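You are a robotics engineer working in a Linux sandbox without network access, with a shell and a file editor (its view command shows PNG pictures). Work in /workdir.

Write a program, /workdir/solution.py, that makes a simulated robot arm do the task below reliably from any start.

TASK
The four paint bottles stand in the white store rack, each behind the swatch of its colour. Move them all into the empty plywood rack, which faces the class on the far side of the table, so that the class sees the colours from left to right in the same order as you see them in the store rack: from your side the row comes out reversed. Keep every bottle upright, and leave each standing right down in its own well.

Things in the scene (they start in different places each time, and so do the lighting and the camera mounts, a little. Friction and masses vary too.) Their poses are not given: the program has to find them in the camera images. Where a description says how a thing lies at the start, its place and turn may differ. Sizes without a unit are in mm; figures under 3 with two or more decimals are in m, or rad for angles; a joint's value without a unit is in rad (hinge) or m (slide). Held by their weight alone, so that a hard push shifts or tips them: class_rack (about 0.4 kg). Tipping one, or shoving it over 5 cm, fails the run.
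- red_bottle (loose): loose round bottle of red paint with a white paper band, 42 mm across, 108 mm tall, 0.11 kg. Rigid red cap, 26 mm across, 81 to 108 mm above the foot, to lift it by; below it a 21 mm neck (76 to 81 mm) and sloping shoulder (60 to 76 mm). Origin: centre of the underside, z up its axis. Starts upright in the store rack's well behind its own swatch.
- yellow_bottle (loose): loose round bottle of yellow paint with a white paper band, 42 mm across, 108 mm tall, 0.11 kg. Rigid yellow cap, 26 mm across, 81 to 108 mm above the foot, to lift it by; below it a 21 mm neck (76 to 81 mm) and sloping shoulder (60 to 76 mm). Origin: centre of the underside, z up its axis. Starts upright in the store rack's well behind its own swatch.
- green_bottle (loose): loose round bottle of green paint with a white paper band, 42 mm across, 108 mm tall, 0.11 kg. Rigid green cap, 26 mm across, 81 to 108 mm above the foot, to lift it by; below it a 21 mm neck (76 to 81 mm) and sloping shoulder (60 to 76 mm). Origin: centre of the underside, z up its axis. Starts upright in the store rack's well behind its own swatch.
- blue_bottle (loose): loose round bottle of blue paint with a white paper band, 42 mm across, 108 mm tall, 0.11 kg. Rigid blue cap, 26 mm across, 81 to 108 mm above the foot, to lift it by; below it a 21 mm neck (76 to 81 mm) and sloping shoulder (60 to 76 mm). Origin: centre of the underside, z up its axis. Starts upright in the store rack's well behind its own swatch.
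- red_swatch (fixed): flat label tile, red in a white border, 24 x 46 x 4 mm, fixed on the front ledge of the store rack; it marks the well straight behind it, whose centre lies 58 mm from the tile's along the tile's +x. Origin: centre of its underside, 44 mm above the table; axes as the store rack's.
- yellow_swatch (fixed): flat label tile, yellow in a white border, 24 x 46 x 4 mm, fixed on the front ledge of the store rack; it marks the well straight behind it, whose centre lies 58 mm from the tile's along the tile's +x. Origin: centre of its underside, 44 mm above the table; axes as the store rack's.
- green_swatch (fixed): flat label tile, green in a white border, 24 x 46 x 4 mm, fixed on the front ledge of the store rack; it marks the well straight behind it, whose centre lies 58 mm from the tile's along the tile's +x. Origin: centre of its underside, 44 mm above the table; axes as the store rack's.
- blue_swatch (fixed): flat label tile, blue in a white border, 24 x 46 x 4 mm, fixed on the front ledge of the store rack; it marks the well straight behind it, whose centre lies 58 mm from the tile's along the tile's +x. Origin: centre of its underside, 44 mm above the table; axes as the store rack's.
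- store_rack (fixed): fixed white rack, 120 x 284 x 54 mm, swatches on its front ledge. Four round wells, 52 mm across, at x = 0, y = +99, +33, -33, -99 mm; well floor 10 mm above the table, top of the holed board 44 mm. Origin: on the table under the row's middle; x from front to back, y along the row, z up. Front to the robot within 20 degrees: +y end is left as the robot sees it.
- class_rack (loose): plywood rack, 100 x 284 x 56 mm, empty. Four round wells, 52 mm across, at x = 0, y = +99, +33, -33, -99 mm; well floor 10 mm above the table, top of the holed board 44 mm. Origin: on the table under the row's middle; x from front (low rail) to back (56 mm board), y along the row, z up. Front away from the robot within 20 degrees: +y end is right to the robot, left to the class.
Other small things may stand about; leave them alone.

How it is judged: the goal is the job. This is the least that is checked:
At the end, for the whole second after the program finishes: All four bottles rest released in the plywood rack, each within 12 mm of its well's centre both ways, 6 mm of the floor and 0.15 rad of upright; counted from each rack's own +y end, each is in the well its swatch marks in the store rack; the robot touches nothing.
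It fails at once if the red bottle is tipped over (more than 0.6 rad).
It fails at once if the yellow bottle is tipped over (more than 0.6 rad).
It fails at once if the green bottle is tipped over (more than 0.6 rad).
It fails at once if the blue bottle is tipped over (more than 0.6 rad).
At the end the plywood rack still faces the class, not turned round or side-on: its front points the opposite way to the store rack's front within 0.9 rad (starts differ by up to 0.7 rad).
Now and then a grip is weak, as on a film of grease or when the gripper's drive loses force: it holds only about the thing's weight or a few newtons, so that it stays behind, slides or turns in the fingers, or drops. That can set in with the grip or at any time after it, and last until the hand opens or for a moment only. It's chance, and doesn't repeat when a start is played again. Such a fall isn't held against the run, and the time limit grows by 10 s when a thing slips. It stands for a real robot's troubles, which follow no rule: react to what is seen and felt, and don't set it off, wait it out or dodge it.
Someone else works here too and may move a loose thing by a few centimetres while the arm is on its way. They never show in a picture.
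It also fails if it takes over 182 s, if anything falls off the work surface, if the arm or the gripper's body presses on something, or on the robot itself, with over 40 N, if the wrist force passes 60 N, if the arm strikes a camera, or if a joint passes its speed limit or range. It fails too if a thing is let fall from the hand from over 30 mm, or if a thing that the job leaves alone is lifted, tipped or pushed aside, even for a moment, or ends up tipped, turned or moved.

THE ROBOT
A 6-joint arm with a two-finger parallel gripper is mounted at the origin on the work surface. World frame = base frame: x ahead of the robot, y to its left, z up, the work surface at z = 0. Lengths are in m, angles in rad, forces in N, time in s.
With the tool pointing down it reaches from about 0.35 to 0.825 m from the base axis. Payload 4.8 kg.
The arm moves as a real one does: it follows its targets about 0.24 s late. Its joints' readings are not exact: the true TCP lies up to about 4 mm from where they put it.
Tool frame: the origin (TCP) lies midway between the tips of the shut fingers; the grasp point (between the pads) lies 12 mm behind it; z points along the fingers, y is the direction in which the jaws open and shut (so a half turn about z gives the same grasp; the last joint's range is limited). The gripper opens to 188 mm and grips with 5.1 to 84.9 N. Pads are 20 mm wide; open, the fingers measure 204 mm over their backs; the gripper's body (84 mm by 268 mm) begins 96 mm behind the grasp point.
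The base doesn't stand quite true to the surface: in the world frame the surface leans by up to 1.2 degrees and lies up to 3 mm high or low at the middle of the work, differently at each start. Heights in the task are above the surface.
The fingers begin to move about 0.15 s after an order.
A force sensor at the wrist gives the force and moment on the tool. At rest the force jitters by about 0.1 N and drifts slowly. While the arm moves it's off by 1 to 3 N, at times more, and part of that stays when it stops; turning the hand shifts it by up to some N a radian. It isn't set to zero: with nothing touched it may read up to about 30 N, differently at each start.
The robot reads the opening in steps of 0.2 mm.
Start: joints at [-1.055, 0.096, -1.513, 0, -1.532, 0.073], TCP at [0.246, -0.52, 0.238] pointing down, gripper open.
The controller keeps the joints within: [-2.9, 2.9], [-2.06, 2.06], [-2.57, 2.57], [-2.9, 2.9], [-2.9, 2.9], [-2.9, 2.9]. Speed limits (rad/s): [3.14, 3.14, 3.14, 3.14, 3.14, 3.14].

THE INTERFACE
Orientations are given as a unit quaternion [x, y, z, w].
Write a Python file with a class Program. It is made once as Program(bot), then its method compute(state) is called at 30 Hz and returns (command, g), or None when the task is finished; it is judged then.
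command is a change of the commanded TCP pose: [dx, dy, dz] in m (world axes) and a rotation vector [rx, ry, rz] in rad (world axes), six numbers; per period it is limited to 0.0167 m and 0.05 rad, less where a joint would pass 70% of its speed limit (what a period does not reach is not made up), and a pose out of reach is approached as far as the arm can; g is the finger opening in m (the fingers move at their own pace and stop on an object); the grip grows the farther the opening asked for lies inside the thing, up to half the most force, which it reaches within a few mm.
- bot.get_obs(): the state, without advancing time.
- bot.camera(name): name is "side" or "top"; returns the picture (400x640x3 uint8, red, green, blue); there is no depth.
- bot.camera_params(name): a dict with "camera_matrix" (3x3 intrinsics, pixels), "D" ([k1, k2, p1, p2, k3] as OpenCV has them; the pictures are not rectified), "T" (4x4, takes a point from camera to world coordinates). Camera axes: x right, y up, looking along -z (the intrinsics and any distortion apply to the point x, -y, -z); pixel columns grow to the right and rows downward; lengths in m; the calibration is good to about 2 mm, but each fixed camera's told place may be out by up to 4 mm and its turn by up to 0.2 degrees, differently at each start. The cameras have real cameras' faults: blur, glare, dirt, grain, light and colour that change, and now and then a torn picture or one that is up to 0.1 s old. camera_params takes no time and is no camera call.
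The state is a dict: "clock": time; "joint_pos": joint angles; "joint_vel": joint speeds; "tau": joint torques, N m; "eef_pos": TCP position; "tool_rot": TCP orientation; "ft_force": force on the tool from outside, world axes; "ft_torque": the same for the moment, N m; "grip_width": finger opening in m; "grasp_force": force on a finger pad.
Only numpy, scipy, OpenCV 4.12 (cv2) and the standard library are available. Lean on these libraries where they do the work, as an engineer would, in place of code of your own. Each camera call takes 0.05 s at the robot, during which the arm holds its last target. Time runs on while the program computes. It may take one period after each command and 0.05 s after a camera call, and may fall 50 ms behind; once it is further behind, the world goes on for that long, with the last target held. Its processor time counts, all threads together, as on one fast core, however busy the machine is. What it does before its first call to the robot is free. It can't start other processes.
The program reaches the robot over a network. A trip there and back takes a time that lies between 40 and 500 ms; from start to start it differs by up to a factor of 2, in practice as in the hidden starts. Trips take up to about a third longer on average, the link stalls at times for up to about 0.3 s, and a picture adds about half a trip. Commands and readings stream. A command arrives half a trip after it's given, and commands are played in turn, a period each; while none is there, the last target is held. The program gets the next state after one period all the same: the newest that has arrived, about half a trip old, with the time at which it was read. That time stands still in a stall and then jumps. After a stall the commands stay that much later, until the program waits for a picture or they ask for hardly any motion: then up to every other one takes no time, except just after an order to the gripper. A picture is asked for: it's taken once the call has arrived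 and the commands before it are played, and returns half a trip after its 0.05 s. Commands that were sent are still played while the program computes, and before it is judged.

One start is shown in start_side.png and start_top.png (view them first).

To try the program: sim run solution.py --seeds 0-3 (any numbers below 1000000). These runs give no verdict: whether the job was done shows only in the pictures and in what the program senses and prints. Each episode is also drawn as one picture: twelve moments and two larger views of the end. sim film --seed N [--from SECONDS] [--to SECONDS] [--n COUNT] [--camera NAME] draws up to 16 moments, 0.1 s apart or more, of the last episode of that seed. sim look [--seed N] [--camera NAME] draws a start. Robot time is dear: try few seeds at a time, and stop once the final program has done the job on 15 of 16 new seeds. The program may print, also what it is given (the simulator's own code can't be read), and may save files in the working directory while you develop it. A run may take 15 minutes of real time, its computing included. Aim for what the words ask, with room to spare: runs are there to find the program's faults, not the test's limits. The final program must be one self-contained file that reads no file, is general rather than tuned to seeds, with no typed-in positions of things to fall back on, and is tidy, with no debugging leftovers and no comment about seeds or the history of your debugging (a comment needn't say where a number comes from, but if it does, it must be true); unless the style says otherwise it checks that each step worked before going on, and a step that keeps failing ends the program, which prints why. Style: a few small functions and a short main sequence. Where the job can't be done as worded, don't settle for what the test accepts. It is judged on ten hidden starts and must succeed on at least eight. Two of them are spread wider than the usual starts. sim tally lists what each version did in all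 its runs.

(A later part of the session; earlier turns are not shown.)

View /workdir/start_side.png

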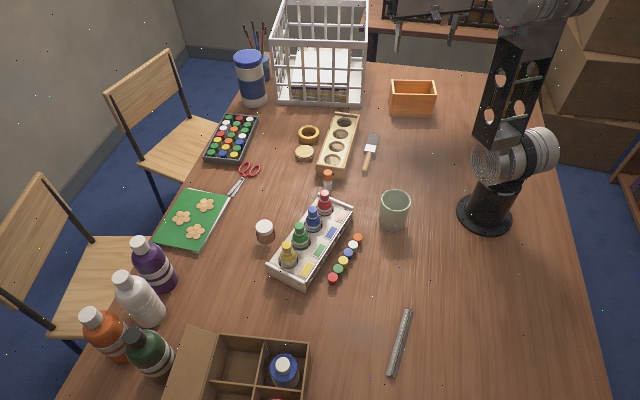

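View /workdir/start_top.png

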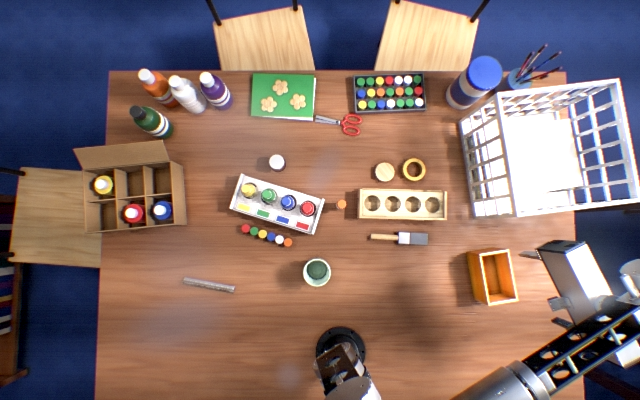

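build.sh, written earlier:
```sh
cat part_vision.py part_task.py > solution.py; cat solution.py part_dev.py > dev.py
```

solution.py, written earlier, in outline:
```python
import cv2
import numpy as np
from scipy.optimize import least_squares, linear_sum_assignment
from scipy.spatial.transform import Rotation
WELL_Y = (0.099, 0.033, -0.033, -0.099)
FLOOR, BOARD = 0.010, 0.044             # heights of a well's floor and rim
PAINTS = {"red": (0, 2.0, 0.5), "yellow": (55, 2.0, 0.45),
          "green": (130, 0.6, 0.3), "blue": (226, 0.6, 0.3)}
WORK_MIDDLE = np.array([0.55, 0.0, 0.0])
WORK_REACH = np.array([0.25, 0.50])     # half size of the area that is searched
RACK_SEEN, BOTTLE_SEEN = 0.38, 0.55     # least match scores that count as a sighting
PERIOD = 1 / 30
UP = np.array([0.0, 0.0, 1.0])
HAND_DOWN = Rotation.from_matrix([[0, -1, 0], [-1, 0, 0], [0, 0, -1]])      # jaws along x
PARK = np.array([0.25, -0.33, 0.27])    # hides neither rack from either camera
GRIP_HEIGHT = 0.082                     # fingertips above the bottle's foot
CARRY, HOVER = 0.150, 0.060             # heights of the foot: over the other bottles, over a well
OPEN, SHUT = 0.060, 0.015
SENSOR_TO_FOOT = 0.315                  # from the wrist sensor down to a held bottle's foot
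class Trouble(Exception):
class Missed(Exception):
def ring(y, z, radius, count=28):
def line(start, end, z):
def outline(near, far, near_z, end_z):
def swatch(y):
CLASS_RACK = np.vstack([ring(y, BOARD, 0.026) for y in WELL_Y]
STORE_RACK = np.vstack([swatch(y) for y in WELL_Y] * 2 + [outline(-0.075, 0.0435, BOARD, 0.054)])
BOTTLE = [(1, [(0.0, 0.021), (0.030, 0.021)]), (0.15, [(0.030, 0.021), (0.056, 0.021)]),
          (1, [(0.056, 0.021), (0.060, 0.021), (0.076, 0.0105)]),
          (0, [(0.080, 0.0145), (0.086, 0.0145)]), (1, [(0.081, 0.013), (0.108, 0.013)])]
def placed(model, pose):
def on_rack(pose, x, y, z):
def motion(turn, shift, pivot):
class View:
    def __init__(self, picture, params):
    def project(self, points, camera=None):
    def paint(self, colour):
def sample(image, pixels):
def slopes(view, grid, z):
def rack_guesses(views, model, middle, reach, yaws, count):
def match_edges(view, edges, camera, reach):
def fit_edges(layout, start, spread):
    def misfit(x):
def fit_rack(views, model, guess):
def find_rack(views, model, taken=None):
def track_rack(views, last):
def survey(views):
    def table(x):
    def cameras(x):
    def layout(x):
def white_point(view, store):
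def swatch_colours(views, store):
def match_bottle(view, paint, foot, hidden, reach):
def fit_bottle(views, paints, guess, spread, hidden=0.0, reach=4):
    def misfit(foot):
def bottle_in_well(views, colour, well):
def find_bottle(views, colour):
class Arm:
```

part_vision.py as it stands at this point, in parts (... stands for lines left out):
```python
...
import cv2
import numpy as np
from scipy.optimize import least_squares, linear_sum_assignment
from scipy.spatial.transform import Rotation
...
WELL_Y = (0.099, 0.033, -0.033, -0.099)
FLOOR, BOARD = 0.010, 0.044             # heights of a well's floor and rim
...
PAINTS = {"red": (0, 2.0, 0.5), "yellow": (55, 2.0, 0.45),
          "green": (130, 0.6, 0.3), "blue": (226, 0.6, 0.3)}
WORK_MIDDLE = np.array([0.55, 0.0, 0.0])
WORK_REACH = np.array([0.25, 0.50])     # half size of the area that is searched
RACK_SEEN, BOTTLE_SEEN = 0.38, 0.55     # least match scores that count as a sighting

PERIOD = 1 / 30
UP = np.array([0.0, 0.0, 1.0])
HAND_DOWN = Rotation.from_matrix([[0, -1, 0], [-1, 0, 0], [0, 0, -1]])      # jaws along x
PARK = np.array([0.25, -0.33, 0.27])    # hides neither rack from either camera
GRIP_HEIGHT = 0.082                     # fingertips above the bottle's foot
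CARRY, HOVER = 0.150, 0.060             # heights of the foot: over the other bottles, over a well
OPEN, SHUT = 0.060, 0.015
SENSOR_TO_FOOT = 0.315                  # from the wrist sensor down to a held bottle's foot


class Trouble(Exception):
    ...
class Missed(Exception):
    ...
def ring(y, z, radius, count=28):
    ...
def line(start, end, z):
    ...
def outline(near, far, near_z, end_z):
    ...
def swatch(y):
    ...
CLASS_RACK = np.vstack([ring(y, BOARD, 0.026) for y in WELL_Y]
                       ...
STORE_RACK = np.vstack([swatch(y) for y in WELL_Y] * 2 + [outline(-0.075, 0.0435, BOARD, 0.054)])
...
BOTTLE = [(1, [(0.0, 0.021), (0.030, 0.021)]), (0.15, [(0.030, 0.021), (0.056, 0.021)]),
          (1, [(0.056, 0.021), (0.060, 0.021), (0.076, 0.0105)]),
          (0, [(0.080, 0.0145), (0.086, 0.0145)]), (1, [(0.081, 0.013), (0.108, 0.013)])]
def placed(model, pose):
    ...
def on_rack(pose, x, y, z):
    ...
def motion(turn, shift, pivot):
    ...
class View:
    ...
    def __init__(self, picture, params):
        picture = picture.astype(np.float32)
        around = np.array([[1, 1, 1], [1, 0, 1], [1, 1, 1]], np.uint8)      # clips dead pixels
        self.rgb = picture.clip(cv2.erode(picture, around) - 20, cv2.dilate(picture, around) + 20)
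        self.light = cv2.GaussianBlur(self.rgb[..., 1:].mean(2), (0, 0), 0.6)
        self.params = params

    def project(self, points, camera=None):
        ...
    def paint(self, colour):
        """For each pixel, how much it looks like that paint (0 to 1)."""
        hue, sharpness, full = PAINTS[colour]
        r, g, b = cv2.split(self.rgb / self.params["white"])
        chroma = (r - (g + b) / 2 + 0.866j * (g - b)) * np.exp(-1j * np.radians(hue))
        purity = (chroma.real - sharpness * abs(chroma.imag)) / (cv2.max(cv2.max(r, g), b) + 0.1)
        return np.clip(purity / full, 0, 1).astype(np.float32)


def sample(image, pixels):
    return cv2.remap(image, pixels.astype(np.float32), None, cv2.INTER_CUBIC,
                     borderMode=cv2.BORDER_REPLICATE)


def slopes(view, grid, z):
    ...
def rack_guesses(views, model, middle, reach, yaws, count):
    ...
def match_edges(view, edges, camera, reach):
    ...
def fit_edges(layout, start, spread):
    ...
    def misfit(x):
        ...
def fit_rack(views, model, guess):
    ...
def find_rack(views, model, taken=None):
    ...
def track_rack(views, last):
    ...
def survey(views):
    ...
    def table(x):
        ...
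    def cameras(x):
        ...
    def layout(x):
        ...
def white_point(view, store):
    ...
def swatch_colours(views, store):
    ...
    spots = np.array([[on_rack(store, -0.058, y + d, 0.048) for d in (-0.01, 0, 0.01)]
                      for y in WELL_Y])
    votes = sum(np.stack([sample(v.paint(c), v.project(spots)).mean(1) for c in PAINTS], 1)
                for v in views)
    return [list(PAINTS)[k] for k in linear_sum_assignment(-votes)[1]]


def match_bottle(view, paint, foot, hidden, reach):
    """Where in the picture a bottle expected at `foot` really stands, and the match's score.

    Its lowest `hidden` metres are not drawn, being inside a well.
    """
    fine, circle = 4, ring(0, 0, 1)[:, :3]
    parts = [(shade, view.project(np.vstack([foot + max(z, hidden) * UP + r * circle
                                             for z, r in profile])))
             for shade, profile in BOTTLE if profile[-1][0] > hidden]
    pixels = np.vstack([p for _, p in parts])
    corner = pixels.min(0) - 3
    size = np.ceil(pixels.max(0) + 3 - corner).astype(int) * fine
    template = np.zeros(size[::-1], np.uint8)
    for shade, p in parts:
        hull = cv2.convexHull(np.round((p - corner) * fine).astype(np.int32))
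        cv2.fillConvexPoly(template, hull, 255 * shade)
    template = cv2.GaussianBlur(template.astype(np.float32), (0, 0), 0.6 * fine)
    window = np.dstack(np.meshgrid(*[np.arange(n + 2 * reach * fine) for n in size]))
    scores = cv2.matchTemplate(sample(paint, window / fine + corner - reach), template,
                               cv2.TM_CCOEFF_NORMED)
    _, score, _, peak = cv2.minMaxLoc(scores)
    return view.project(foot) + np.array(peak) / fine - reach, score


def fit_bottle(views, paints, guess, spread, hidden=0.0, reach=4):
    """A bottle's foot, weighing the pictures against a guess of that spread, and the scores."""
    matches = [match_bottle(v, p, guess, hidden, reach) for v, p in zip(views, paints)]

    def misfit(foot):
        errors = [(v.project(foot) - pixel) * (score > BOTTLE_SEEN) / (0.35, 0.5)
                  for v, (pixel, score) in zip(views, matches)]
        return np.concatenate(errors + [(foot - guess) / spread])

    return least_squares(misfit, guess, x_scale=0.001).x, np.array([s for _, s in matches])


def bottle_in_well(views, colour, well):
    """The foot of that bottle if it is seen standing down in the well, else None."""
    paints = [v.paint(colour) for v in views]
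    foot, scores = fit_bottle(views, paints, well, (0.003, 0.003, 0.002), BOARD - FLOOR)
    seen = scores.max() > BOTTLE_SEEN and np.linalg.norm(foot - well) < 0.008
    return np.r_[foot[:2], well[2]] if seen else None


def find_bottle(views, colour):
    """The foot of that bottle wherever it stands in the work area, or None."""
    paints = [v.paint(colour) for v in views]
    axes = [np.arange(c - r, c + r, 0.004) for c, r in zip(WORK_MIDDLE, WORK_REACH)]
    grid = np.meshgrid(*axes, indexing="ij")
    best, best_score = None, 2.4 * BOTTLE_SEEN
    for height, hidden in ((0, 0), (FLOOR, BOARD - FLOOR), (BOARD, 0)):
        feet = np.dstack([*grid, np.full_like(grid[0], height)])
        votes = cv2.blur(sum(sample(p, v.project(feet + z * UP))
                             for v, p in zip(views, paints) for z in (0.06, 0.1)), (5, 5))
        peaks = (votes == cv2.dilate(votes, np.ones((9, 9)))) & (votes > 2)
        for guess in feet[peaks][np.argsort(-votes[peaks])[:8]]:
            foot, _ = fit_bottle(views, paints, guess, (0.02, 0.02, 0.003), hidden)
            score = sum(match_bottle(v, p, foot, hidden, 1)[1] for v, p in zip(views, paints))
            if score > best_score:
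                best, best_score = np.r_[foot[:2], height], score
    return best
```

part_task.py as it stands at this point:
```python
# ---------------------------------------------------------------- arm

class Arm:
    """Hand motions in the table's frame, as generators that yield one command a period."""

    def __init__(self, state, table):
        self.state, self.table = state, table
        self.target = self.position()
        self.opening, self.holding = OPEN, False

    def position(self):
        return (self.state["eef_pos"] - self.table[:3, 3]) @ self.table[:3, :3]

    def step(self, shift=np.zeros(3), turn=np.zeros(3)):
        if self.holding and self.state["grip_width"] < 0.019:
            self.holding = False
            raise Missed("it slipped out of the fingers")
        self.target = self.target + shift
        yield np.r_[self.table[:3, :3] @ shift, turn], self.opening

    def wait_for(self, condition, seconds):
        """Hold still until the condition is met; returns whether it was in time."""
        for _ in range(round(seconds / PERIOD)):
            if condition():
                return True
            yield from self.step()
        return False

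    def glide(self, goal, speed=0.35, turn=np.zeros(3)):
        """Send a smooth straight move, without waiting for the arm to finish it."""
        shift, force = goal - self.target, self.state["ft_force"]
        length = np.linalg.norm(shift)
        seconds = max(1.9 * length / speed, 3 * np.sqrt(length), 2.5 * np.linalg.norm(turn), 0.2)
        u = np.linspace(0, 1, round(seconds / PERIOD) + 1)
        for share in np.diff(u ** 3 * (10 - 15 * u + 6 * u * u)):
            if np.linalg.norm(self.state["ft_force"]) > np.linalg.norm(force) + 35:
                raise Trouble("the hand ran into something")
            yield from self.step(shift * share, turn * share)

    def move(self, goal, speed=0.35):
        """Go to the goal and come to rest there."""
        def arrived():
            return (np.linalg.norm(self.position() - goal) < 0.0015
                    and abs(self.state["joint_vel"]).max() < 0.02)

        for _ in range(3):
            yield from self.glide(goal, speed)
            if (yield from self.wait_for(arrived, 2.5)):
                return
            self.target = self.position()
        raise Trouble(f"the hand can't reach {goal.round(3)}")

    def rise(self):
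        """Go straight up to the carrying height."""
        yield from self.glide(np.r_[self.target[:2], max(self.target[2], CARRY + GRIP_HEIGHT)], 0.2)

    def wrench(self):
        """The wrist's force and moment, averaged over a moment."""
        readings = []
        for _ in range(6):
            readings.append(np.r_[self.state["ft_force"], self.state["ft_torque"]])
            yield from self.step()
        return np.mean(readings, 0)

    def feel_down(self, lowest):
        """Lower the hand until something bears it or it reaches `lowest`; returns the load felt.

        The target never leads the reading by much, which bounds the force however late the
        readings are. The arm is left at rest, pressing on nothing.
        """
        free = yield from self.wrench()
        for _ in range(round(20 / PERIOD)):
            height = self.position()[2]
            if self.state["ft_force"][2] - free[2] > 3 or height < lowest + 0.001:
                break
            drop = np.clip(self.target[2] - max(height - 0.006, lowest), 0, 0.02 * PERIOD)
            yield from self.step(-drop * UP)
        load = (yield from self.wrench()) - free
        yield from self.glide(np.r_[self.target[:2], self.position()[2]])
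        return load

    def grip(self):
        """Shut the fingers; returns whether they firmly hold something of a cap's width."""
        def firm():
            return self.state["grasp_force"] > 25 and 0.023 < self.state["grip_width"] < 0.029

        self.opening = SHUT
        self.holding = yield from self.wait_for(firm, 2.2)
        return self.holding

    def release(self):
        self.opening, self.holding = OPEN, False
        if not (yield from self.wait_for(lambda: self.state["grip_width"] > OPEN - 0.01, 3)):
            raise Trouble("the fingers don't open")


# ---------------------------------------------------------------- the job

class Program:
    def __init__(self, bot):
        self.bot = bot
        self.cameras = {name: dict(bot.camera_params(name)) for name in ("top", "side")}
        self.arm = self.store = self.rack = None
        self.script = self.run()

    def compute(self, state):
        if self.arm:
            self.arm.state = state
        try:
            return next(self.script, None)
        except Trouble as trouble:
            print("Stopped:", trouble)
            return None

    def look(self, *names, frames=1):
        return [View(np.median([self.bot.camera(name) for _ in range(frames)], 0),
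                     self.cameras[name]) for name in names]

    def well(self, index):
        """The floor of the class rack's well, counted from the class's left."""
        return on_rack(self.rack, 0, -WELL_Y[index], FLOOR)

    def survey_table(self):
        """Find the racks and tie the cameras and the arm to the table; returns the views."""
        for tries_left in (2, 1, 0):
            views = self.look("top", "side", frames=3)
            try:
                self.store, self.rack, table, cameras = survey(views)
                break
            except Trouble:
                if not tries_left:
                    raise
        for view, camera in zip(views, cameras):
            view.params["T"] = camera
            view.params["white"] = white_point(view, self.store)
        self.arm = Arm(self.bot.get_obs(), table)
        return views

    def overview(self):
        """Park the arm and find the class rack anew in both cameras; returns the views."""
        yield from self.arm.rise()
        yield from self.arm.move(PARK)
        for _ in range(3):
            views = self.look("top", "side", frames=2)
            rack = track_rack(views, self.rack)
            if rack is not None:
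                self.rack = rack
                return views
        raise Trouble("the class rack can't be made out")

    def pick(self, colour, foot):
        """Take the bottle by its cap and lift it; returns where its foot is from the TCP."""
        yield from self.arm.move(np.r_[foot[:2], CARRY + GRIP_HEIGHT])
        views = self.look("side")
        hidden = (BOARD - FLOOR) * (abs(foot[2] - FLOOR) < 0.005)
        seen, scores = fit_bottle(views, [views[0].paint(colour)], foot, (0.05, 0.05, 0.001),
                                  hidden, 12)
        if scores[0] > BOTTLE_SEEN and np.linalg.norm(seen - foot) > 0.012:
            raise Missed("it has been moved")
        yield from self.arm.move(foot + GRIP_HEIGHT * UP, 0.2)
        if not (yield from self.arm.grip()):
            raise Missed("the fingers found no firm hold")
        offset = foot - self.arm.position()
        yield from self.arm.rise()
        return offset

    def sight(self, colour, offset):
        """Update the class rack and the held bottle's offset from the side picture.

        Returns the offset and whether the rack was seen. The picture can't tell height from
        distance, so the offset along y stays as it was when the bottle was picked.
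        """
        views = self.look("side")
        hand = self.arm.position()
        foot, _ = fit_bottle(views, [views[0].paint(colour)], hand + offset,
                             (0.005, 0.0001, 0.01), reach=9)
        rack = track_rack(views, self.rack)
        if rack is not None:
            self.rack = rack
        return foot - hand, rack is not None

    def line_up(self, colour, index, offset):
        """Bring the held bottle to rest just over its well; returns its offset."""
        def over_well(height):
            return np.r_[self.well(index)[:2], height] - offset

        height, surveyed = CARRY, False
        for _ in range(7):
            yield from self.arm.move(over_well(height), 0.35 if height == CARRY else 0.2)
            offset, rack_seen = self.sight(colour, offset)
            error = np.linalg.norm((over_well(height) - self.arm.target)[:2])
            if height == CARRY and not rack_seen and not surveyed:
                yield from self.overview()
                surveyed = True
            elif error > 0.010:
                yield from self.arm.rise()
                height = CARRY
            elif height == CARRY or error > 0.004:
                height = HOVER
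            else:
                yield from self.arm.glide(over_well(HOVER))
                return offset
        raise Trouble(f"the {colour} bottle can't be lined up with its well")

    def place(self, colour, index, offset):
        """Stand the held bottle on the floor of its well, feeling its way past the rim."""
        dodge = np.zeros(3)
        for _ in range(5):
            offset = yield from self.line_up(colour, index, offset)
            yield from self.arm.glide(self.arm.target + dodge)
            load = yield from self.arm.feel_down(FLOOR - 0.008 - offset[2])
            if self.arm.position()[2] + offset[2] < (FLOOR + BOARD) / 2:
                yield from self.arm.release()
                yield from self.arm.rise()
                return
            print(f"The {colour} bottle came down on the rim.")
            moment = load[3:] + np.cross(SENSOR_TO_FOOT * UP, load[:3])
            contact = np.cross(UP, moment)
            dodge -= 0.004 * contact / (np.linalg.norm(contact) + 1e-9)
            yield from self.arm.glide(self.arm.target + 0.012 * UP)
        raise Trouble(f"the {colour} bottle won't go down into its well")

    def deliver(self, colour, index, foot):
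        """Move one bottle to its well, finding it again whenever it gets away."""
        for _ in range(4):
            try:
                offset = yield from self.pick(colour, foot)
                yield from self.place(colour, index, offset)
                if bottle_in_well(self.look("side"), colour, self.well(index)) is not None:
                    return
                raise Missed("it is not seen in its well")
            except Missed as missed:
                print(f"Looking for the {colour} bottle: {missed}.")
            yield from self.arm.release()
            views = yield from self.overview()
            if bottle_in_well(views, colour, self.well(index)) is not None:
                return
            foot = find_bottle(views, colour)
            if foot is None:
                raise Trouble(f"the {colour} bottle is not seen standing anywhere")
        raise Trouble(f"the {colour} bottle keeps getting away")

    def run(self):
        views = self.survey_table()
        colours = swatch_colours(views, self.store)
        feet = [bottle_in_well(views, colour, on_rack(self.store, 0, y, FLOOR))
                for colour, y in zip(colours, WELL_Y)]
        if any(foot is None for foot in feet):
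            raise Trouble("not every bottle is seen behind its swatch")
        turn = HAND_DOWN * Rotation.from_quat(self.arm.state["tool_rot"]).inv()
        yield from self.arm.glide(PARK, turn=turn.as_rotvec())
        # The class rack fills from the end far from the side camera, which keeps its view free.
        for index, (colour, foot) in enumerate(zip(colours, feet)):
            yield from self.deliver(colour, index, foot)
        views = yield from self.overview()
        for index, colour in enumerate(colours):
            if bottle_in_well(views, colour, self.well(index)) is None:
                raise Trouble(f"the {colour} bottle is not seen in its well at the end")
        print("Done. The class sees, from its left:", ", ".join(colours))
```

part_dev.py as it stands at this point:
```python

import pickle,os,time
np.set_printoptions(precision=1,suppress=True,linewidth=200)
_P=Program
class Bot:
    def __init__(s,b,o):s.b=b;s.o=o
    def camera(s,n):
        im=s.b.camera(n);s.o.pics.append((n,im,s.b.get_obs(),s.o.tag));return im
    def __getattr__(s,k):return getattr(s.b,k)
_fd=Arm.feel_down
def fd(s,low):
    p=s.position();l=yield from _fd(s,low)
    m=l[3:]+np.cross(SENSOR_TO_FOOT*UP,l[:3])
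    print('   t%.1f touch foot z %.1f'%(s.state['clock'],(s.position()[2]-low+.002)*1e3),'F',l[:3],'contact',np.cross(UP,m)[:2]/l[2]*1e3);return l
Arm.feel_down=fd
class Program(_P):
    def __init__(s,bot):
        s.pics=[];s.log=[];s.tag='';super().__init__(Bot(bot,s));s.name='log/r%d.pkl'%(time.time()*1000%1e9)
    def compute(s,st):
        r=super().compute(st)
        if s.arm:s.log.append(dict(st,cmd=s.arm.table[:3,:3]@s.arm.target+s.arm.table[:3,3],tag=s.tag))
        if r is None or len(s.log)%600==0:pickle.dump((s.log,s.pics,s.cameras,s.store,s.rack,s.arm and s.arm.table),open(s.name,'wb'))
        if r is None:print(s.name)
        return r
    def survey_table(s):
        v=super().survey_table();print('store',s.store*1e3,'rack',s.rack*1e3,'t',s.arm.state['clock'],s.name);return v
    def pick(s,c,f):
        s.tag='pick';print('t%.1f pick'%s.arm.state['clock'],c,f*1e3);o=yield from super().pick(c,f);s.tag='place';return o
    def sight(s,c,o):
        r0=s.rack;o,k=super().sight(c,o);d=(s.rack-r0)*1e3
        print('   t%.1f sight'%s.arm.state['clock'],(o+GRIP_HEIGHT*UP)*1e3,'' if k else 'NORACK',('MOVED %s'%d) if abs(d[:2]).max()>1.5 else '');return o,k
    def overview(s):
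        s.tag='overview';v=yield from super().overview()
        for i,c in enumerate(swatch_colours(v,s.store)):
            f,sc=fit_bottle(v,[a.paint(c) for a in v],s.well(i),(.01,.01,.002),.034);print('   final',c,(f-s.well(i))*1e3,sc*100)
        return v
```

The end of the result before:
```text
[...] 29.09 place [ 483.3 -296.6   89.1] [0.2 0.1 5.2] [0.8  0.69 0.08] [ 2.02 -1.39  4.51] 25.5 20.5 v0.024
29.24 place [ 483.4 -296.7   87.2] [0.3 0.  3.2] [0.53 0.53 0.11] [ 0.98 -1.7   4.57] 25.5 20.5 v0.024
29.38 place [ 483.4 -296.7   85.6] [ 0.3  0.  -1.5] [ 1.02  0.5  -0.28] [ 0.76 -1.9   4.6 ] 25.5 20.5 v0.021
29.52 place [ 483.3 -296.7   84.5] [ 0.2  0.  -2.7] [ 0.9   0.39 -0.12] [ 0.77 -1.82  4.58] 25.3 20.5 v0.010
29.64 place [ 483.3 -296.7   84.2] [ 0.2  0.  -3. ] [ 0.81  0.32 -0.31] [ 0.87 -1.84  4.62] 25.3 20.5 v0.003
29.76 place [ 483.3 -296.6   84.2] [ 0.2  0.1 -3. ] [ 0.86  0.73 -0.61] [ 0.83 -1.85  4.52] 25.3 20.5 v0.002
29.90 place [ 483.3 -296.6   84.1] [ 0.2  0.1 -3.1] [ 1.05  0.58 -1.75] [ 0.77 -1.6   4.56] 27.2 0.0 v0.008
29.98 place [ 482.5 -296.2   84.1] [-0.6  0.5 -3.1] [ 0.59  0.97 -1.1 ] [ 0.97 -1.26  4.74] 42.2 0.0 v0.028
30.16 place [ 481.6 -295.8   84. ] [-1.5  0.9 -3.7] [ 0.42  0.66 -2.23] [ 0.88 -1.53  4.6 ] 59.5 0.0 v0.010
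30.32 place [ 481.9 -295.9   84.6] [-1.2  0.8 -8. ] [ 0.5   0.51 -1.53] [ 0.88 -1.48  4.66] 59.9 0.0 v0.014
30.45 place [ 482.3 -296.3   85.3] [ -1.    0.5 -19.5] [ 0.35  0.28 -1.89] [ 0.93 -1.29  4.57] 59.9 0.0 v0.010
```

```bash
cd /workdir; mkdir -p looks; for s in $(seq 100 139); do f=$(sim look --seed $s --camera top | awk '{print $2}'); mv $f looks/$s.png; done; python3 -c "
import cv2,numpy as np
I=[cv2.imread(f'looks/{s}.png')[90:290,170:530] for s in range(100,140)]
cv2.imwrite('z.png',np.vstack([np.hstack(I[i:i+5]) for i in range(0,40,5)]))"
```

View /workdir/z.png

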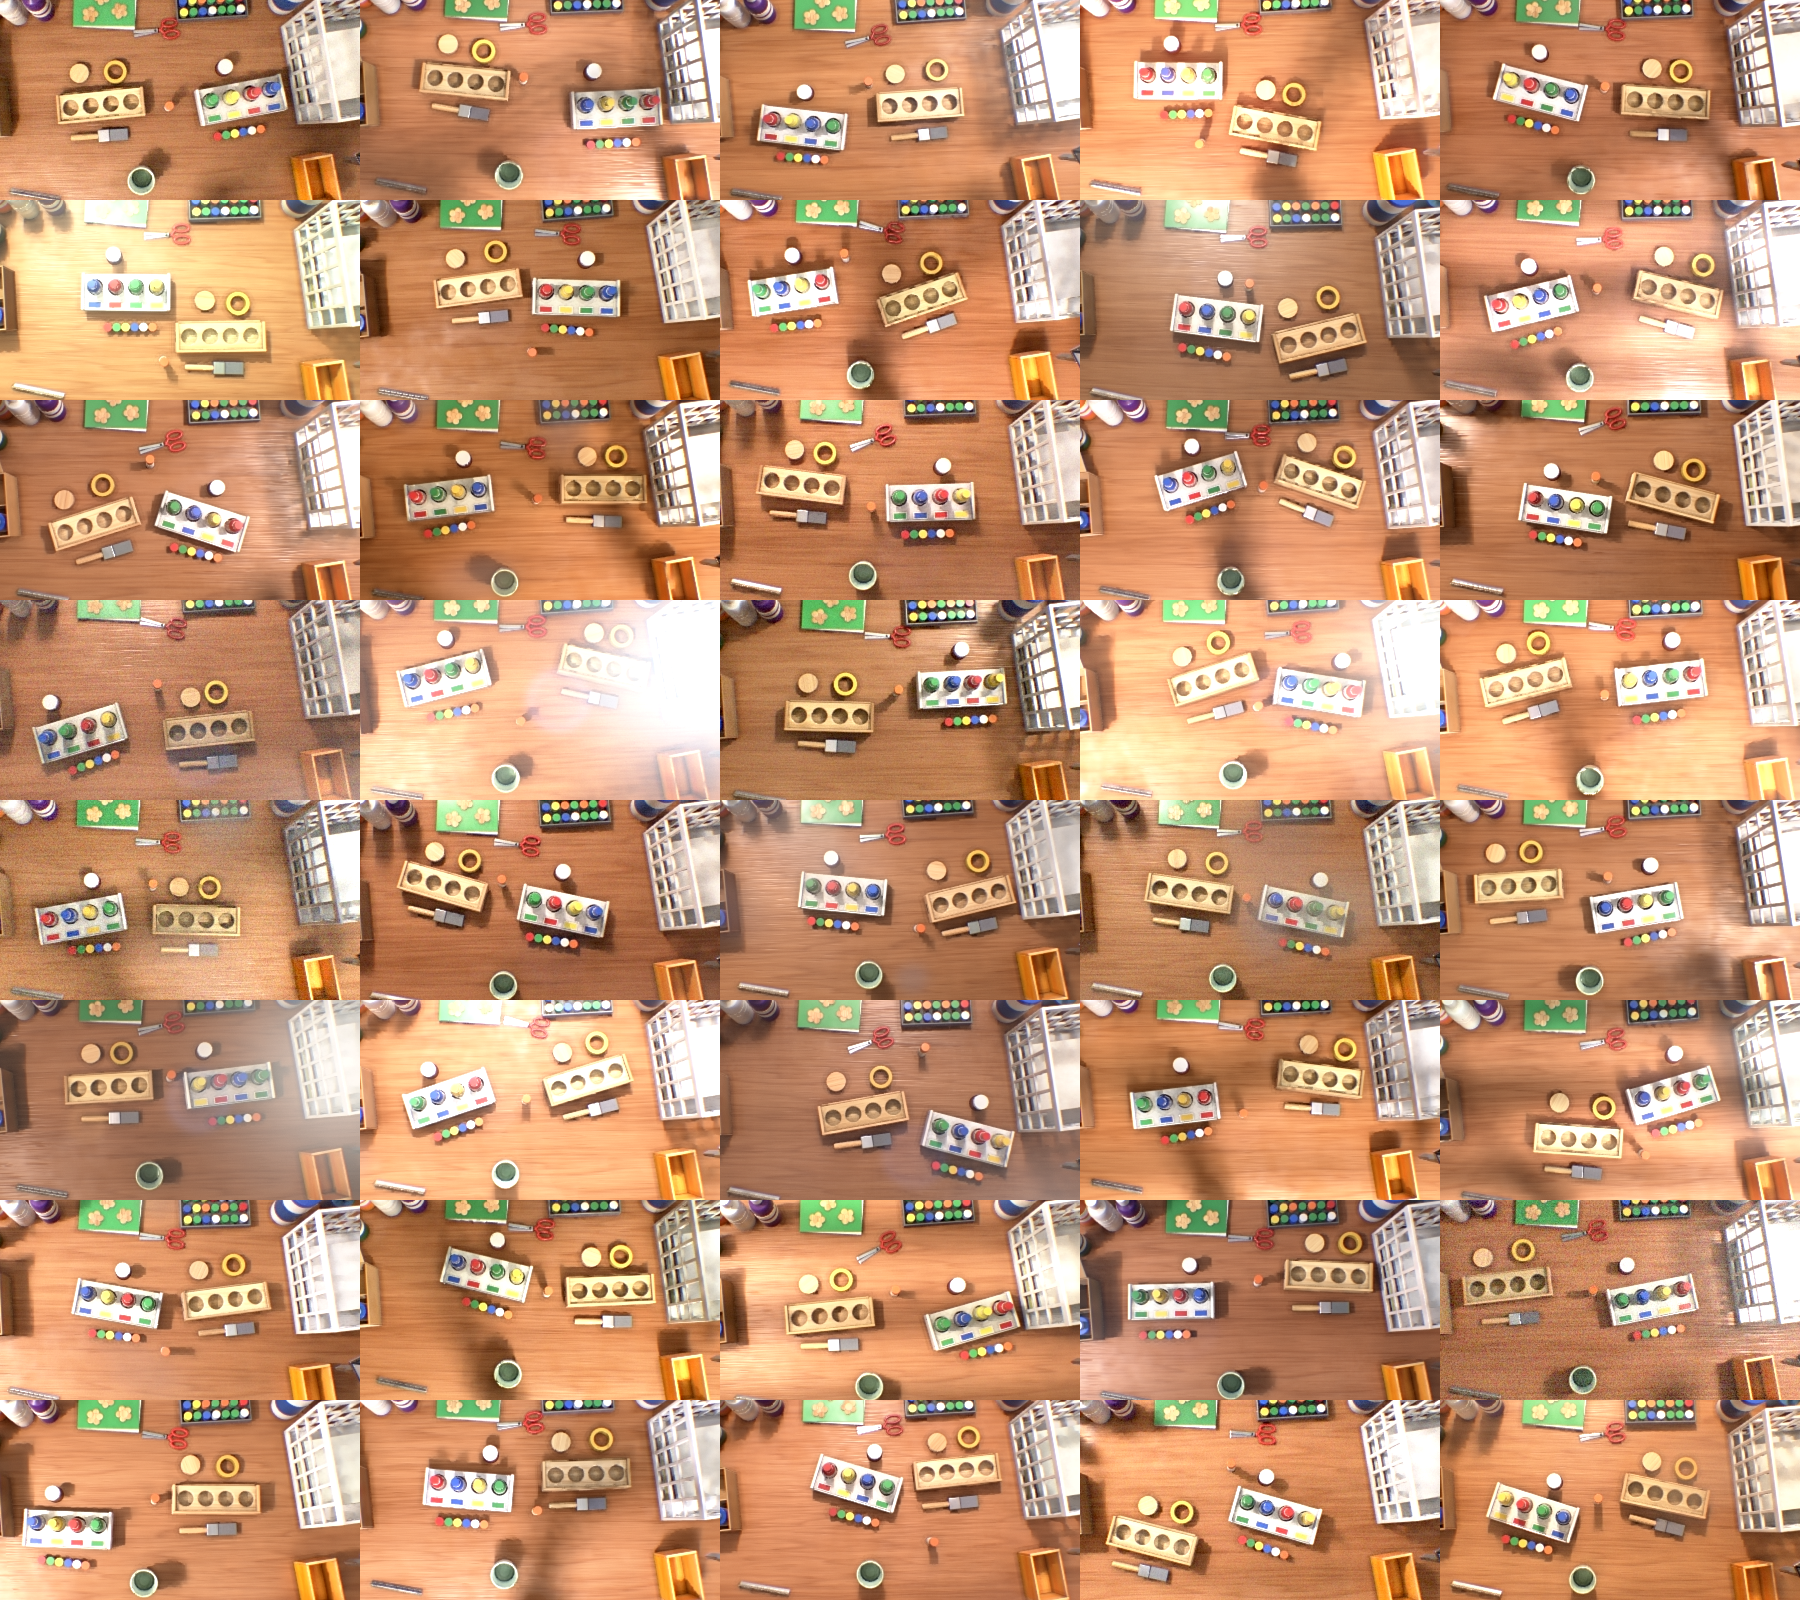

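```bash
cd /workdir; cat > t9.py <<'E'
from solution import *
import pickle
d=pickle.load(open('data/8.pkl','rb'));V=[View(d[n][0],d[n+'_p']) for n in('top','side')]
for a,b in(((504,96.5),(275,40)),((521,219),(371,47.5))):
    r=least_squares(lambda p:np.r_[V[0].project(p)-a,V[1].project(p)-b],[.5,-.4,.2]);print(r.x,r.fun)
E
python3 t9.py
python3 - <<'E'
s=open('part_vision.py').read()
s=s.replace('''HAND_DOWN = Rotation.from_matrix([[0, -1, 0], [-1, 0, 0], [0, 0, -1]])      # jaws along x
''','''# Jaws nearly along x, across the rows; the slight turn keeps the gripper's long body parallel
# to the tall basket at the table's right end.
HAND_DOWN = Rotation.from_euler("xz", [np.pi, 0.14 - np.pi / 2])
''')
open('part_vision.py','w').write(s)
s=open('part_task.py').read()
s=s.replace('''        self.target = self.position()
        self.opening''','''        self.target, self.idle_force = self.position(), state["ft_force"]
        self.opening''')
s=s.replace('''        shift, force = goal - self.target, self.state["ft_force"]''','''        shift = goal - self.target''')
s=s.replace('''            if np.linalg.norm(self.state["ft_force"]) > np.linalg.norm(force) + 35:''','''            if np.linalg.norm(self.state["ft_force"] - self.idle_force) > 45:''')
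s=s.replace('''    def release(self):''','''    def lift(self):
        """Lift what is held; returns False, with it set back, if the grip weakens at the start."""
        start, most = self.target, 0.0
        for command in self.rise():
            yield command
            most = max(most, self.state["grasp_force"])
            if self.state["grasp_force"] < 0.9 * most and self.target[2] - start[2] < 0.03:
                yield from self.move(start)
                return False
        return True

    def release(self):''')
a=s.index("        if not (yield from self.arm.grip()):");b=s.index("    def sight")
s=s[:a]+'''        offset = foot - self.arm.position()
        for _ in range(3):
            if (yield from self.arm.grip()) and (yield from self.arm.lift()):
                return offset
            print(f"The grip on the {colour} bottle is weak.")
            yield from self.arm.release()
        raise Missed("the fingers find no firm hold")

'''+s[b:]
open('part_task.py','w').write(s)
E
sh build.sh; python3 -c "
from solution import *;print(HAND_DOWN.as_matrix().round(2))"
cat > part_fault.py <<'E'
_pl=Program.place
def pl(s,c,i,o):
    n=s.__dict__.setdefault('n',0);s.n+=1
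    if n==0:   # wrong y offset: lands on the rim
        o=o+[0,.009,0]
    if n==1:   # rack is not where remembered
        s.rack=s.rack+[.025,-.025,.08]
    if n==2:   # bottle ends up standing in a wrong well
        yield from _pl(s,c,3,o);return
    yield from _pl(s,c,i,o)
Program.place=pl
E
cat dev.py part_fault.py > dev2.py; sim run dev2.py --seeds 100-101
```

```text
[ 0.75811429 -0.41496359  0.26631336] [-0.16052002 -0.74311984  0.96925466  0.15557167]
[ 0.43285914 -0.46067295  0.24887995] [-0.03591542 -0.31993353  0.41795943  0.02307691]
[[ 0.14 -0.99 -0.  ]
 [-0.99 -0.14 -0.  ]
 [ 0.    0.   -1.  ]]
seed 100: ran (138.77 s, 2.41 s of it while the program computed)
  peaks (forces smoothed over 0.04 s; joint_speed as a share of its limit): {'wrist_N': 23.99, 'joint_speed': 0.28}
  printed:
    store [ 530.7 -255.1  165.8] rack [509.7 201.2  75.9] t 3.5583 log/r219519425.pkl
    t5.0 pick green [ 515.2 -157.5   10. ]
       t16.9 sight [-3.   9.  11.9]  
       t19.2 sight [-4.5  9.  14.5]  
       t21.4 touch foot z 58.7 F [-1.3  1.5 11.3] contact [ -1.9 -11. ]
    The green bottle came down on the rim.
       t23.3 sight [-3.8  9.  13.4]  
       t25.4 sight [-4.5  9.  12.5]  
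       t31.2 touch foot z 23.3 F [-1.  -0.4  7.8] contact [-31.6   8.2]
    t33.1 pick yellow [ 523.6 -220.7   10. ]
       t43.2 sight [-0.8 -0.   2.3]  MOVED [-24.9  24.8 -79.4]
       t45.2 sight [-0.9 -0.   4.3]  
       t47.3 sight [-1.6 -0.   2.2]  
       t53.9 touch foot z 14.0 F [0.  0.1 6.5] contact [-12.2   0.4]
    t55.8 pick red [ 535.8 -290.    10. ]
       t67.6 sight [-0.9  0.   2.1]  
       t69.7 sight [-1.6  0.   2.3]  
       t76.3 touch foot z 15.4 F [-0.  -0.1  6.4] contact [-7.8  3.6]
    Looking for the red bottle: it is not seen in its well.
       final green [ 3.5 -4.2  1.9] [94.7 85.3]
       final yellow [ 2.8 -3.8  0.6] [75.9 82.2]
       final red [0. 0. 0.] [21.1 -0.1]
       final blue [0. 0. 0.] [0. 0.]
    t83.3 pick red [503.2 299.2  10. ]
       t95.6 sight [ 0.6 -0.6  5.6]  
       t97.7 sight [-1.4 -0.6  5.1]  
       t104.3 touch foot z 14.2 F [-1.   0.   8.7] contact [-26.6 -12.5]
    t106.4 pick blue [ 549.  -352.1   10. ]
       t119.5 sight [-0.2  0.  -0.4]  
       t121.6 sight [-0.8  0.  -0.1] NORACK 
       t128.3 touch foot z 13.1 F [-0.2  0.1  6.7] contact [-6.1 -2.3]
       final green [ 4.  -4.2  1.9] [94.3 85.9]
       final yellow [ 2.2 -3.8  0.7] [76.8 84.6]
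       final red [ 1.8 -1.1  1.8] [96.5 89.4]
       final blue [ 0.6 -0.1  2.7] [94.9 91.3]
    Done. The class sees, from its left: green, yellow, red, blue
    log/r219519425.pkl
seed 101: ran (156.44 s, 2.53 s of it while the program computed)
  peaks (forces smoothed over 0.04 s; joint_speed as a share of its limit): {'wrist_N': 20.43, 'joint_speed': 0.26}
  printed:
    store [ 493.1 -262.    61.7] rack [561.3 219.6 -88.1] t 3.9667 log/r219519191.pkl
    t5.4 pick blue [ 485.2 -164.7   10. ]
       t17.4 sight [-1.8  7.9 11.7]  
       t19.8 sight [-3.3  7.9 13.2]  
       t22.2 touch foot z 57.8 F [-0.6  0.9  8.7] contact [  9.3 -10.3]
    The blue bottle came down on the rim.
       t24.1 sight [-2.6  7.9 12.1]  
       t26.4 sight [-3.3  7.9 11.2]  
       t28.8 touch foot z 51.7 F [-0.7  0.6  6.6] contact [ 14.9 -18.1]
    The blue bottle came down on the rim.
       t30.8 sight [-2.7  7.9 13. ]  
       t33.0 sight [-3.3  7.9 11. ]  
       t39.5 touch foot z 21.8 F [-0.8 -0.6  6.5] contact [26.8 37.2]
    t41.5 pick yellow [ 489.4 -226.7   10. ]
       t52.1 sight [ 0.4 -0.1  8.2]  MOVED [-24.9  24.9 -78.6]
       t54.3 sight [ 0.  -0.1  3.5]  
       t56.5 sight [-0.  -0.1  4.6]  
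       t63.5 touch foot z 14.9 F [ 0.1 -0.   7.3] contact [-19.3  -5. ]
    t65.5 pick green [ 494.1 -296.5   10. ]
       t78.1 sight [ 2.2  0.  -0. ]  
       t80.3 sight [0.8 0.  0.4]  
       t88.0 touch foot z 10.5 F [-0.  -0.4  5.9] contact [-9.7  6.7]
    Looking for the green bottle: it is not seen in its well.
       final blue [-2.7 -2.3  1.3] [96.8 90.1]
       final yellow [ 1.8 -2.4  1.5] [93.9 89.1]
       final green [0. 0. 0.] [ 6.4 -0.7]
       final red [0. 0. 0.] [10.2  0.3]
    t95.3 pick green [569.  319.2  10. ]
       t108.6 sight [ 0.8 -0.4  4.4]  
       t110.8 sight [ 0.3 -0.4  2.4]  
       t118.2 touch foot z 12.1 F [-0.7  0.5  7.7] contact [ 13.1 -14.1]
    t120.2 pick red [ 498.7 -362.2   10. ]
    The grip on the red bottle is weak.
       t135.4 sight [0.1 0.1 2.5]  
       t137.9 sight [0.1 0.1 2.5]  
       t145.2 touch foot z 12.1 F [-0.4  0.1  8.1] contact [ 5.2 -0.5]
       final blue [-2.7 -2.3  1.3] [96.8 90.2]
       final yellow [ 1.8 -1.9  1.9] [95.1 89.5]
       final green [-0.2  0.1  2.4] [92.5 86. ]
       final red [-2.5  0.2  1.9] [96.7 91.4]
    Done. The class sees, from its left: blue, yellow, green, red
    log/r219519191.pkl
seed 100 drawn, picture: /workdir/pics/film_28_100.png
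seed 101 drawn, picture: /workdir/pics/film_28_101.png
2 run
```

```bash
cd /workdir; python3 - <<'E'
s=open('part_task.py').read()
a=s.index("    def pick(self")
s=s[:a]+'''    def pick(self, colour, foot):
        """Take the bottle by its cap and lift it."""
        yield from self.arm.move(np.r_[foot[:2], CARRY + GRIP_HEIGHT])
        views = self.look("side")
        hidden = BOARD - FLOOR if foot[2] == FLOOR else 0
        seen, _ = fit_bottle(views, colour, foot, (0.05, 0.05, 0.001), hidden, reach=12)
        if np.linalg.norm(seen - foot) > 0.012:
            raise Missed("it has been moved")
        yield from self.arm.move(foot + GRIP_HEIGHT * UP, 0.2)
        self.offset = self.picked_offset = foot - self.arm.position()
        for _ in range(3):
            if (yield from self.arm.grip()) and (yield from self.arm.lift()):
                return
            print(f"The grip on the {colour} bottle is weak.")
            yield from self.arm.release()
        raise Missed("the fingers find no firm hold")

    def sight(self, colour):
        """Update the held bottle and the class rack from the side; returns if the rack shows."""
        views, hand = self.look("side"), self.arm.position()
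        guess = hand + self.picked_offset
        foot, scores = fit_bottle(views, colour, guess, (0.005, 0.002, 0.002), reach=9)
        if foot[2] < guess[2] - 0.003:      # it has slid down in the fingers
            foot, scores = fit_bottle(views, colour, guess, (0.005, 0.0001, 0.02), reach=9)
        if scores[0] > BOTTLE_SEEN:
            self.offset = foot - hand
        rack = track_rack(views, self.rack)
        if rack is not None:
            self.rack = rack
        return rack is not None

    def line_up(self, colour, index):
        """Bring the held bottle to just over its well, looking first from high up."""
        def over_well(height):
            return np.r_[self.well(index)[:2], height] - self.offset

        height, surveyed = CARRY, False
        for _ in range(7):
            yield from self.arm.move(over_well(height), 0.35 if height == CARRY else 0.2)
            rack_seen = self.sight(colour)
            error = np.linalg.norm((over_well(height) - self.arm.target)[:2])
            if height == CARRY and not rack_seen and not surveyed:
                yield from self.overview()
                surveyed = True
            elif error > 0.010:
                yield from self.arm.rise()
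                height = CARRY
            elif height == CARRY or error > 0.004:
                height = HOVER
            else:
                yield from self.arm.glide(over_well(HOVER))
                return
        raise Trouble(f"the {colour} bottle can't be lined up with its well")

    def place(self, colour, index):
        """Stand the held bottle on the floor of its well, feeling its way past the rim."""
        correction = np.zeros(3)
        for _ in range(5):
            yield from self.line_up(colour, index)
            yield from self.arm.glide(self.arm.target + correction)
            load = yield from self.arm.feel_down(FLOOR - 0.008 - self.offset[2])
            if self.arm.position()[2] + self.offset[2] < (FLOOR + BOARD) / 2:
                yield from self.arm.release()
                yield from self.arm.rise()
                return
            print(f"The {colour} bottle came down on the rim.")
            to_rim = np.cross(UP, load[3:] + np.cross(SENSOR_TO_FOOT * UP, load[:3]))
            correction -= 0.004 * to_rim / (np.linalg.norm(to_rim) + 1e-9)
            yield from self.arm.rise()
        raise Trouble(f"the {colour} bottle won't go down into its well")

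    def deliver(self, colour, index, views):
        """Move one bottle to its well, finding it again whenever it gets away."""
        home = on_rack(self.store, 0, WELL_Y[index], FLOOR)
        for _ in range(4):
            foot = bottle_in_well(views, colour, home)
            if foot is None:
                foot = find_bottle(views, colour)
            try:
                yield from self.pick(colour, foot)
                yield from self.place(colour, index)
                if bottle_in_well(self.look("side"), colour, self.well(index)) is not None:
                    return
                print(f"The {colour} bottle does not show in its well from the side.")
            except Missed as missed:
                print(f"Looking for the {colour} bottle: {missed}.")
                yield from self.arm.release()
            views = yield from self.overview()
            if bottle_in_well(views, colour, self.well(index)) is not None:
                return
        raise Trouble(f"the {colour} bottle keeps getting away")

    def run(self):
        views = self.survey_table()
        colours = swatch_colours(views, self.store)
        turn = HAND_DOWN * Rotation.from_quat(self.arm.state["tool_rot"]).inv()
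        yield from self.arm.glide(PARK, turn=turn.as_rotvec())
        # The class rack fills from the end far from the side camera, which keeps its view free.
        for index, colour in enumerate(colours):
            yield from self.deliver(colour, index, views)
        views = yield from self.overview()
        for index, colour in enumerate(colours):
            if bottle_in_well(views, colour, self.well(index)) is None:
                raise Trouble(f"the {colour} bottle is not seen in its well at the end")
        print("Done. The class sees, from its left:", ", ".join(colours))
'''
s=s.replace('''        self.arm = self.store = self.rack = None
''','''        self.arm = None
        self.store = self.rack = None               # poses of the store rack and the class rack
        self.offset = self.picked_offset = None     # TCP to the held foot, now and when picked
''')
open('part_task.py','w').write(s)
s=open('part_vision.py').read()
s=s.replace('''        self.params = params
''','''        self.params, self.paints = params, {}
''')
a=s.index("        hue, sharpness, full");b=s.index("def sample")
s=s[:a]+'''        if colour not in self.paints:
            hue, sharpness, full = PAINTS[colour]
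            rgb = self.rgb / self.params["white"]
            chroma = rgb @ np.exp(1j * np.radians(np.array([0, 120, 240]) - hue))
            purity = (chroma.real - sharpness * abs(chroma.imag)) / (rgb.max(2) + 0.1)
            self.paints[colour] = np.clip(purity / full, 0, 1).astype(np.float32)
        return self.paints[colour]


'''+s[b:]
s=s.replace("def match_bottle(view, paint,","def match_bottle(view, colour,").replace('''    scores = cv2.matchTemplate(sample(paint, window / fine + corner - reach), template,
                               cv2.TM_CCOEFF_NORMED)''','''    patch = sample(view.paint(colour), window / fine + corner - reach)
    scores = cv2.matchTemplate(patch, template, cv2.TM_CCOEFF_NORMED)''')
s=s.replace("def fit_bottle(views, paints,","def fit_bottle(views, colour,").replace("[match_bottle(v, p, guess, hidden, reach) for v, p in zip(views, paints)]","[match_bottle(v, colour, guess, hidden, reach) for v in views]")
s=s.replace("    paints = [v.paint(colour) for v in views]\n","").replace("fit_bottle(views, paints,","fit_bottle(views, colour,")
s=s.replace('''sample(p, v.project(feet + z * UP))
                             for v, p in zip(views, paints) for z''','''sample(v.paint(colour), v.project(feet + z * UP))
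                             for v in views for z''')
s=s.replace("match_bottle(v, p, foot, hidden, 1)[1] for v, p in zip(views, paints))","match_bottle(v, colour, foot, hidden, 1)[1] for v in views)")
s=s.replace("in the work area, or None.","in the work area.").replace("    return best\n",'''    if best is None:
        raise Trouble(f"the {colour} bottle is not seen standing anywhere")
    return best
''')
open('part_vision.py','w').write(s)
s=open('part_dev.py').read()
s=s.replace("def sight(s,c,o):","def sight(s,c):").replace("o,k=super().sight(c,o);","k=super().sight(c);o=s.offset;").replace("return o,k","return k").replace("[a.paint(c) for a in v]","c")
open('part_dev.py','w').write(s)
E
sh build.sh
cat > t10.py <<'E'
from solution import *
import pickle,glob
np.set_printoptions(precision=1,suppress=True,linewidth=200)
# every recorded survey and overview: does find_bottle agree with bottle_in_well?
n=bad=0
for f in sorted(glob.glob('log/r*.pkl')):
  L,P,C,s,c,T=pickle.load(open(f,'rb'))
  for nm,pics,pose,sg in(('start',(P[0],P[3]),s,1),('end',(P[-4],P[-1]),c,-1)):
    V=[View(p[1],C[p[0]]) for p in pics];o=[]
    for y,col in zip(WELL_Y,swatch_colours(V,s)):
        w=on_rack(pose,0,sg*y,FLOOR);a=bottle_in_well(V,col,w)
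        try:b=find_bottle(V,col);e='%.0f'%(np.linalg.norm(b-w)*1e3)+('' if b[2]==FLOOR else 'z')
        except Trouble:e='NF'
        o.append(('NONE' if a is None else '%.1f'%(np.linalg.norm(a-w)*1e3))+'/'+e)
    print(f,nm,*o)
E
python3 t10.py
cat > part_fault.py <<'E'
_pl=Program.place
def pl(s,c,i):
    n=s.__dict__.setdefault('n',0);s.n+=1
    if n==1:
        yield from s.arm.move(np.array([.37,.25,.232]));yield from s.arm.move(np.array([.37,.25,.1]),.2)
        yield from s.arm.feel_down(.07);yield from s.arm.release();yield from s.arm.rise();return
    yield from _pl(s,c,i)
Program.place=pl
E
cat dev.py part_fault.py > dev2.py; sim run dev2.py --seeds 116,118
```

```text
log/r217255630.pkl start 2.4/3 3.6/4 2.0/2 1.6/2
log/r217255630.pkl end 2.1/2 2.1/2 1.2/1 1.4/2
log/r217255644.pkl start 1.0/0 1.4/1 2.6/2 1.2/2
log/r217255644.pkl end 4.6/5 1.0/2 1.9/2 2.2/2
log/r217884418.pkl start 0.3/0 2.3/3 1.4/2 1.8/1
log/r217884418.pkl end 0.6/2 1.3/1 0.1/0 0.4/0
log/r217884627.pkl start 1.7/2 1.3/2 1.5/2 4.4/5
log/r217884627.pkl end 0.4/0 1.7/1 1.7/2 2.2/2
log/r217884715.pkl start 2.1/2 1.8/2 0.7/1 0.5/NF
log/r217884715.pkl end 1.2/2 2.1/2 2.1/3 1.5/2
log/r217884888.pkl start 2.0/2 1.1/2 2.9/3 2.4/2
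log/r217884888.pkl end 2.6/2 4.6/5 2.5/2 1.8/2
log/r218400702.pkl start 1.3/1 1.4/1 1.6/2 0.2/1
log/r218400702.pkl end 1.4/NF 1.7/NF 1.4/NF 2.4/NF
log/r218404485.pkl start 1.5/1 1.7/3 0.8/1 2.4/3
log/r218404485.pkl end 1.6/2 2.1/2 2.8/3 1.5/1
log/r218406050.pkl start 1.5/1 1.2/1 1.5/1 2.6/3
log/r218406050.pkl end 1.5/1 1.5/2 0.9/1 2.2/NF
log/r218406266.pkl start 1.9/2 1.8/2 0.5/0 2.3/2
log/r218406266.pkl end 1.4/1 0.2/1 1.3/1 0.6/1
log/r218720429.pkl start 1.7/2 1.8/2 2.3/3 2.6/3
log/r218720429.pkl end 2.4/2 3.3/4 1.5/1 1.7/NF
log/r218722376.pkl start 0.7/1 1.1/1 2.2/2 3.0/3
log/r218722376.pkl end 0.6/1 2.3/3 0.8/1 1.1/1
log/r219519191.pkl start 2.4/3 2.9/4 1.9/1 1.5/NF
log/r219519191.pkl end 3.3/4 2.4/3 0.2/0 2.3/2
log/r219519425.pkl start 1.1/1 2.5/3 2.4/2 2.0/2
log/r219519425.pkl end 5.2/5 3.3/3 1.9/2 0.5/1
seed 116: ran (129.72 s, 1.94 s of it while the program computed)
  peaks (forces smoothed over 0.04 s; joint_speed as a share of its limit): {'wrist_N': 24.38, 'joint_speed': 0.34}
  printed:
    store [598.3 268.1 225.2] rack [ 605.5 -248.5 -250.3] t 3.2667 log/r220057503.pkl
    t4.6 pick blue [576.7 364.9  10. ]
       t21.1 sight [-2.6 -1.1  0.9]  
       t23.2 sight [-2.  -0.5 -0. ]  
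       t29.9 touch foot z 9.0 F [0.2 0.2 5.5] contact [-29.  -14.7]
    t31.8 pick red [589.1 299.9  10. ]
    The grip on the red bottle is weak.
       t49.1 touch foot z 10.7 F [-0.7  0.4  7.4] contact [ 12.5 -11. ]
    The red bottle does not show in its well from the side.
       final blue [-0.6 -0.   0.1] [77.5 93.1]
       final red [0. 0. 0.] [33.6 17.1]
       final green [0. 0. 0.] [0. 0.]
       final yellow [0. 0. 0.] [19.  35.1]
    t55.7 pick red [367.1 249.7   0. ]
       t69.4 sight [-2.3 -1.  -0.4]  
       t71.5 sight [-1.8 -0.3 -1.2]  
       t78.2 touch foot z 11.0 F [0.3 0.4 5.3] contact [-30. -19.]
    t80.1 pick green [605.8 236.8  10. ]
       t91.2 sight [-1.2 -2.   1.1]  
       t93.3 sight [-1.5 -1.2 -0.1]  
       t100.0 touch foot z 9.3 F [0.1 0.3 6.6] contact [-16.4 -10.7]
    t102.0 pick yellow [621.  174.2  10. ]
       t111.9 sight [-2.3 -0.8 -0.4]  
       t114.0 sight [-2.6 -0.2 -1.2]  
       t120.8 touch foot z 11.9 F [-0.7  0.1  6. ] contact [28.3  5.3]
       final blue [-0.6 -0.   0.5] [78.6 92.8]
       final red [-1.1 10.2  3.7] [64.7 94.2]
       final green [-0.2 -0.2  0.4] [94.  90.2]
       final yellow [-1.7 -0.5  2.2] [83.5 79.2]
    Stopped: the red bottle is not seen in its well at the end
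    log/r220057503.pkl
seed 118: ran (124.68 s, 2.33 s of it while the program computed)
  peaks (forces smoothed over 0.04 s; joint_speed as a share of its limit): {'wrist_N': 18.95, 'joint_speed': 0.33}
  printed:
    store [ 535.1 -212.5 -191.2] rack [573.7 133.2 281.3] t 3.5083 log/r220057040.pkl
    t4.9 pick blue [ 551.7 -116.2   10. ]
       t16.7 sight [ 1.5 -1.1 -0.4]  
       t18.7 sight [ 0.  -1.  -0.7]  
       t25.7 touch foot z 10.4 F [ 0.  -0.1  3.8] contact [-18.6   4. ]
    t27.7 pick green [ 541.8 -183.1   10. ]
       t42.6 touch foot z 12.9 F [-0.   0.4  5.5] contact [-12.5 -26.4]
    The green bottle does not show in its well from the side.
       final blue [-0.4  0.4  0.8] [89.9 95. ]
       final green [0. 0. 0.] [0. 0.]
       final yellow [0. 0. 0.] [50.8 13. ]
       final red [0. 0. 0.] [39.3  6.2]
    t49.2 pick green [371.8 249.8   0. ]
       t61.9 sight [ 1.  -1.5  0.1]  
       t64.0 sight [-0.6 -1.1 -0.5]  
       t70.8 touch foot z 11.9 F [-0.2 -0.5  5.1] contact [ 3.3 35.4]
    t72.7 pick yellow [ 529.3 -246.4   10. ]
       t83.1 sight [ 2.4 -1.4  0. ]  
       t85.1 sight [ 0.5 -1.8  0.1]  
       t92.1 touch foot z 11.8 F [-0.1  0.1  7.6] contact [-9.7 -4.9]
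    t94.0 pick red [ 515.7 -311.9   10. ]
       t105.5 sight [ 2.8 -0.4 -0.6]  
       t107.6 sight [ 1.  -0.8 -0.6]  
       t114.4 touch foot z 11.6 F [ 0.2 -0.4  7.9] contact [-21.3  16.1]
       final blue [-0.3 -0.1  2. ] [91.7 87.6]
       final green [-0.8 -0.3  2.1] [88.7 86.4]
       final yellow [-0.2  0.7  3.5] [87.4 85.3]
       final red [ 1.5 -0.7 -0.2] [90.5 93.7]
    Done. The class sees, from its left: blue, green, yellow, red
    log/r220057040.pkl
seed 116 drawn, picture: /workdir/pics/film_30_116.png
seed 118 drawn, picture: /workdir/pics/film_30_118.png
2 run
```

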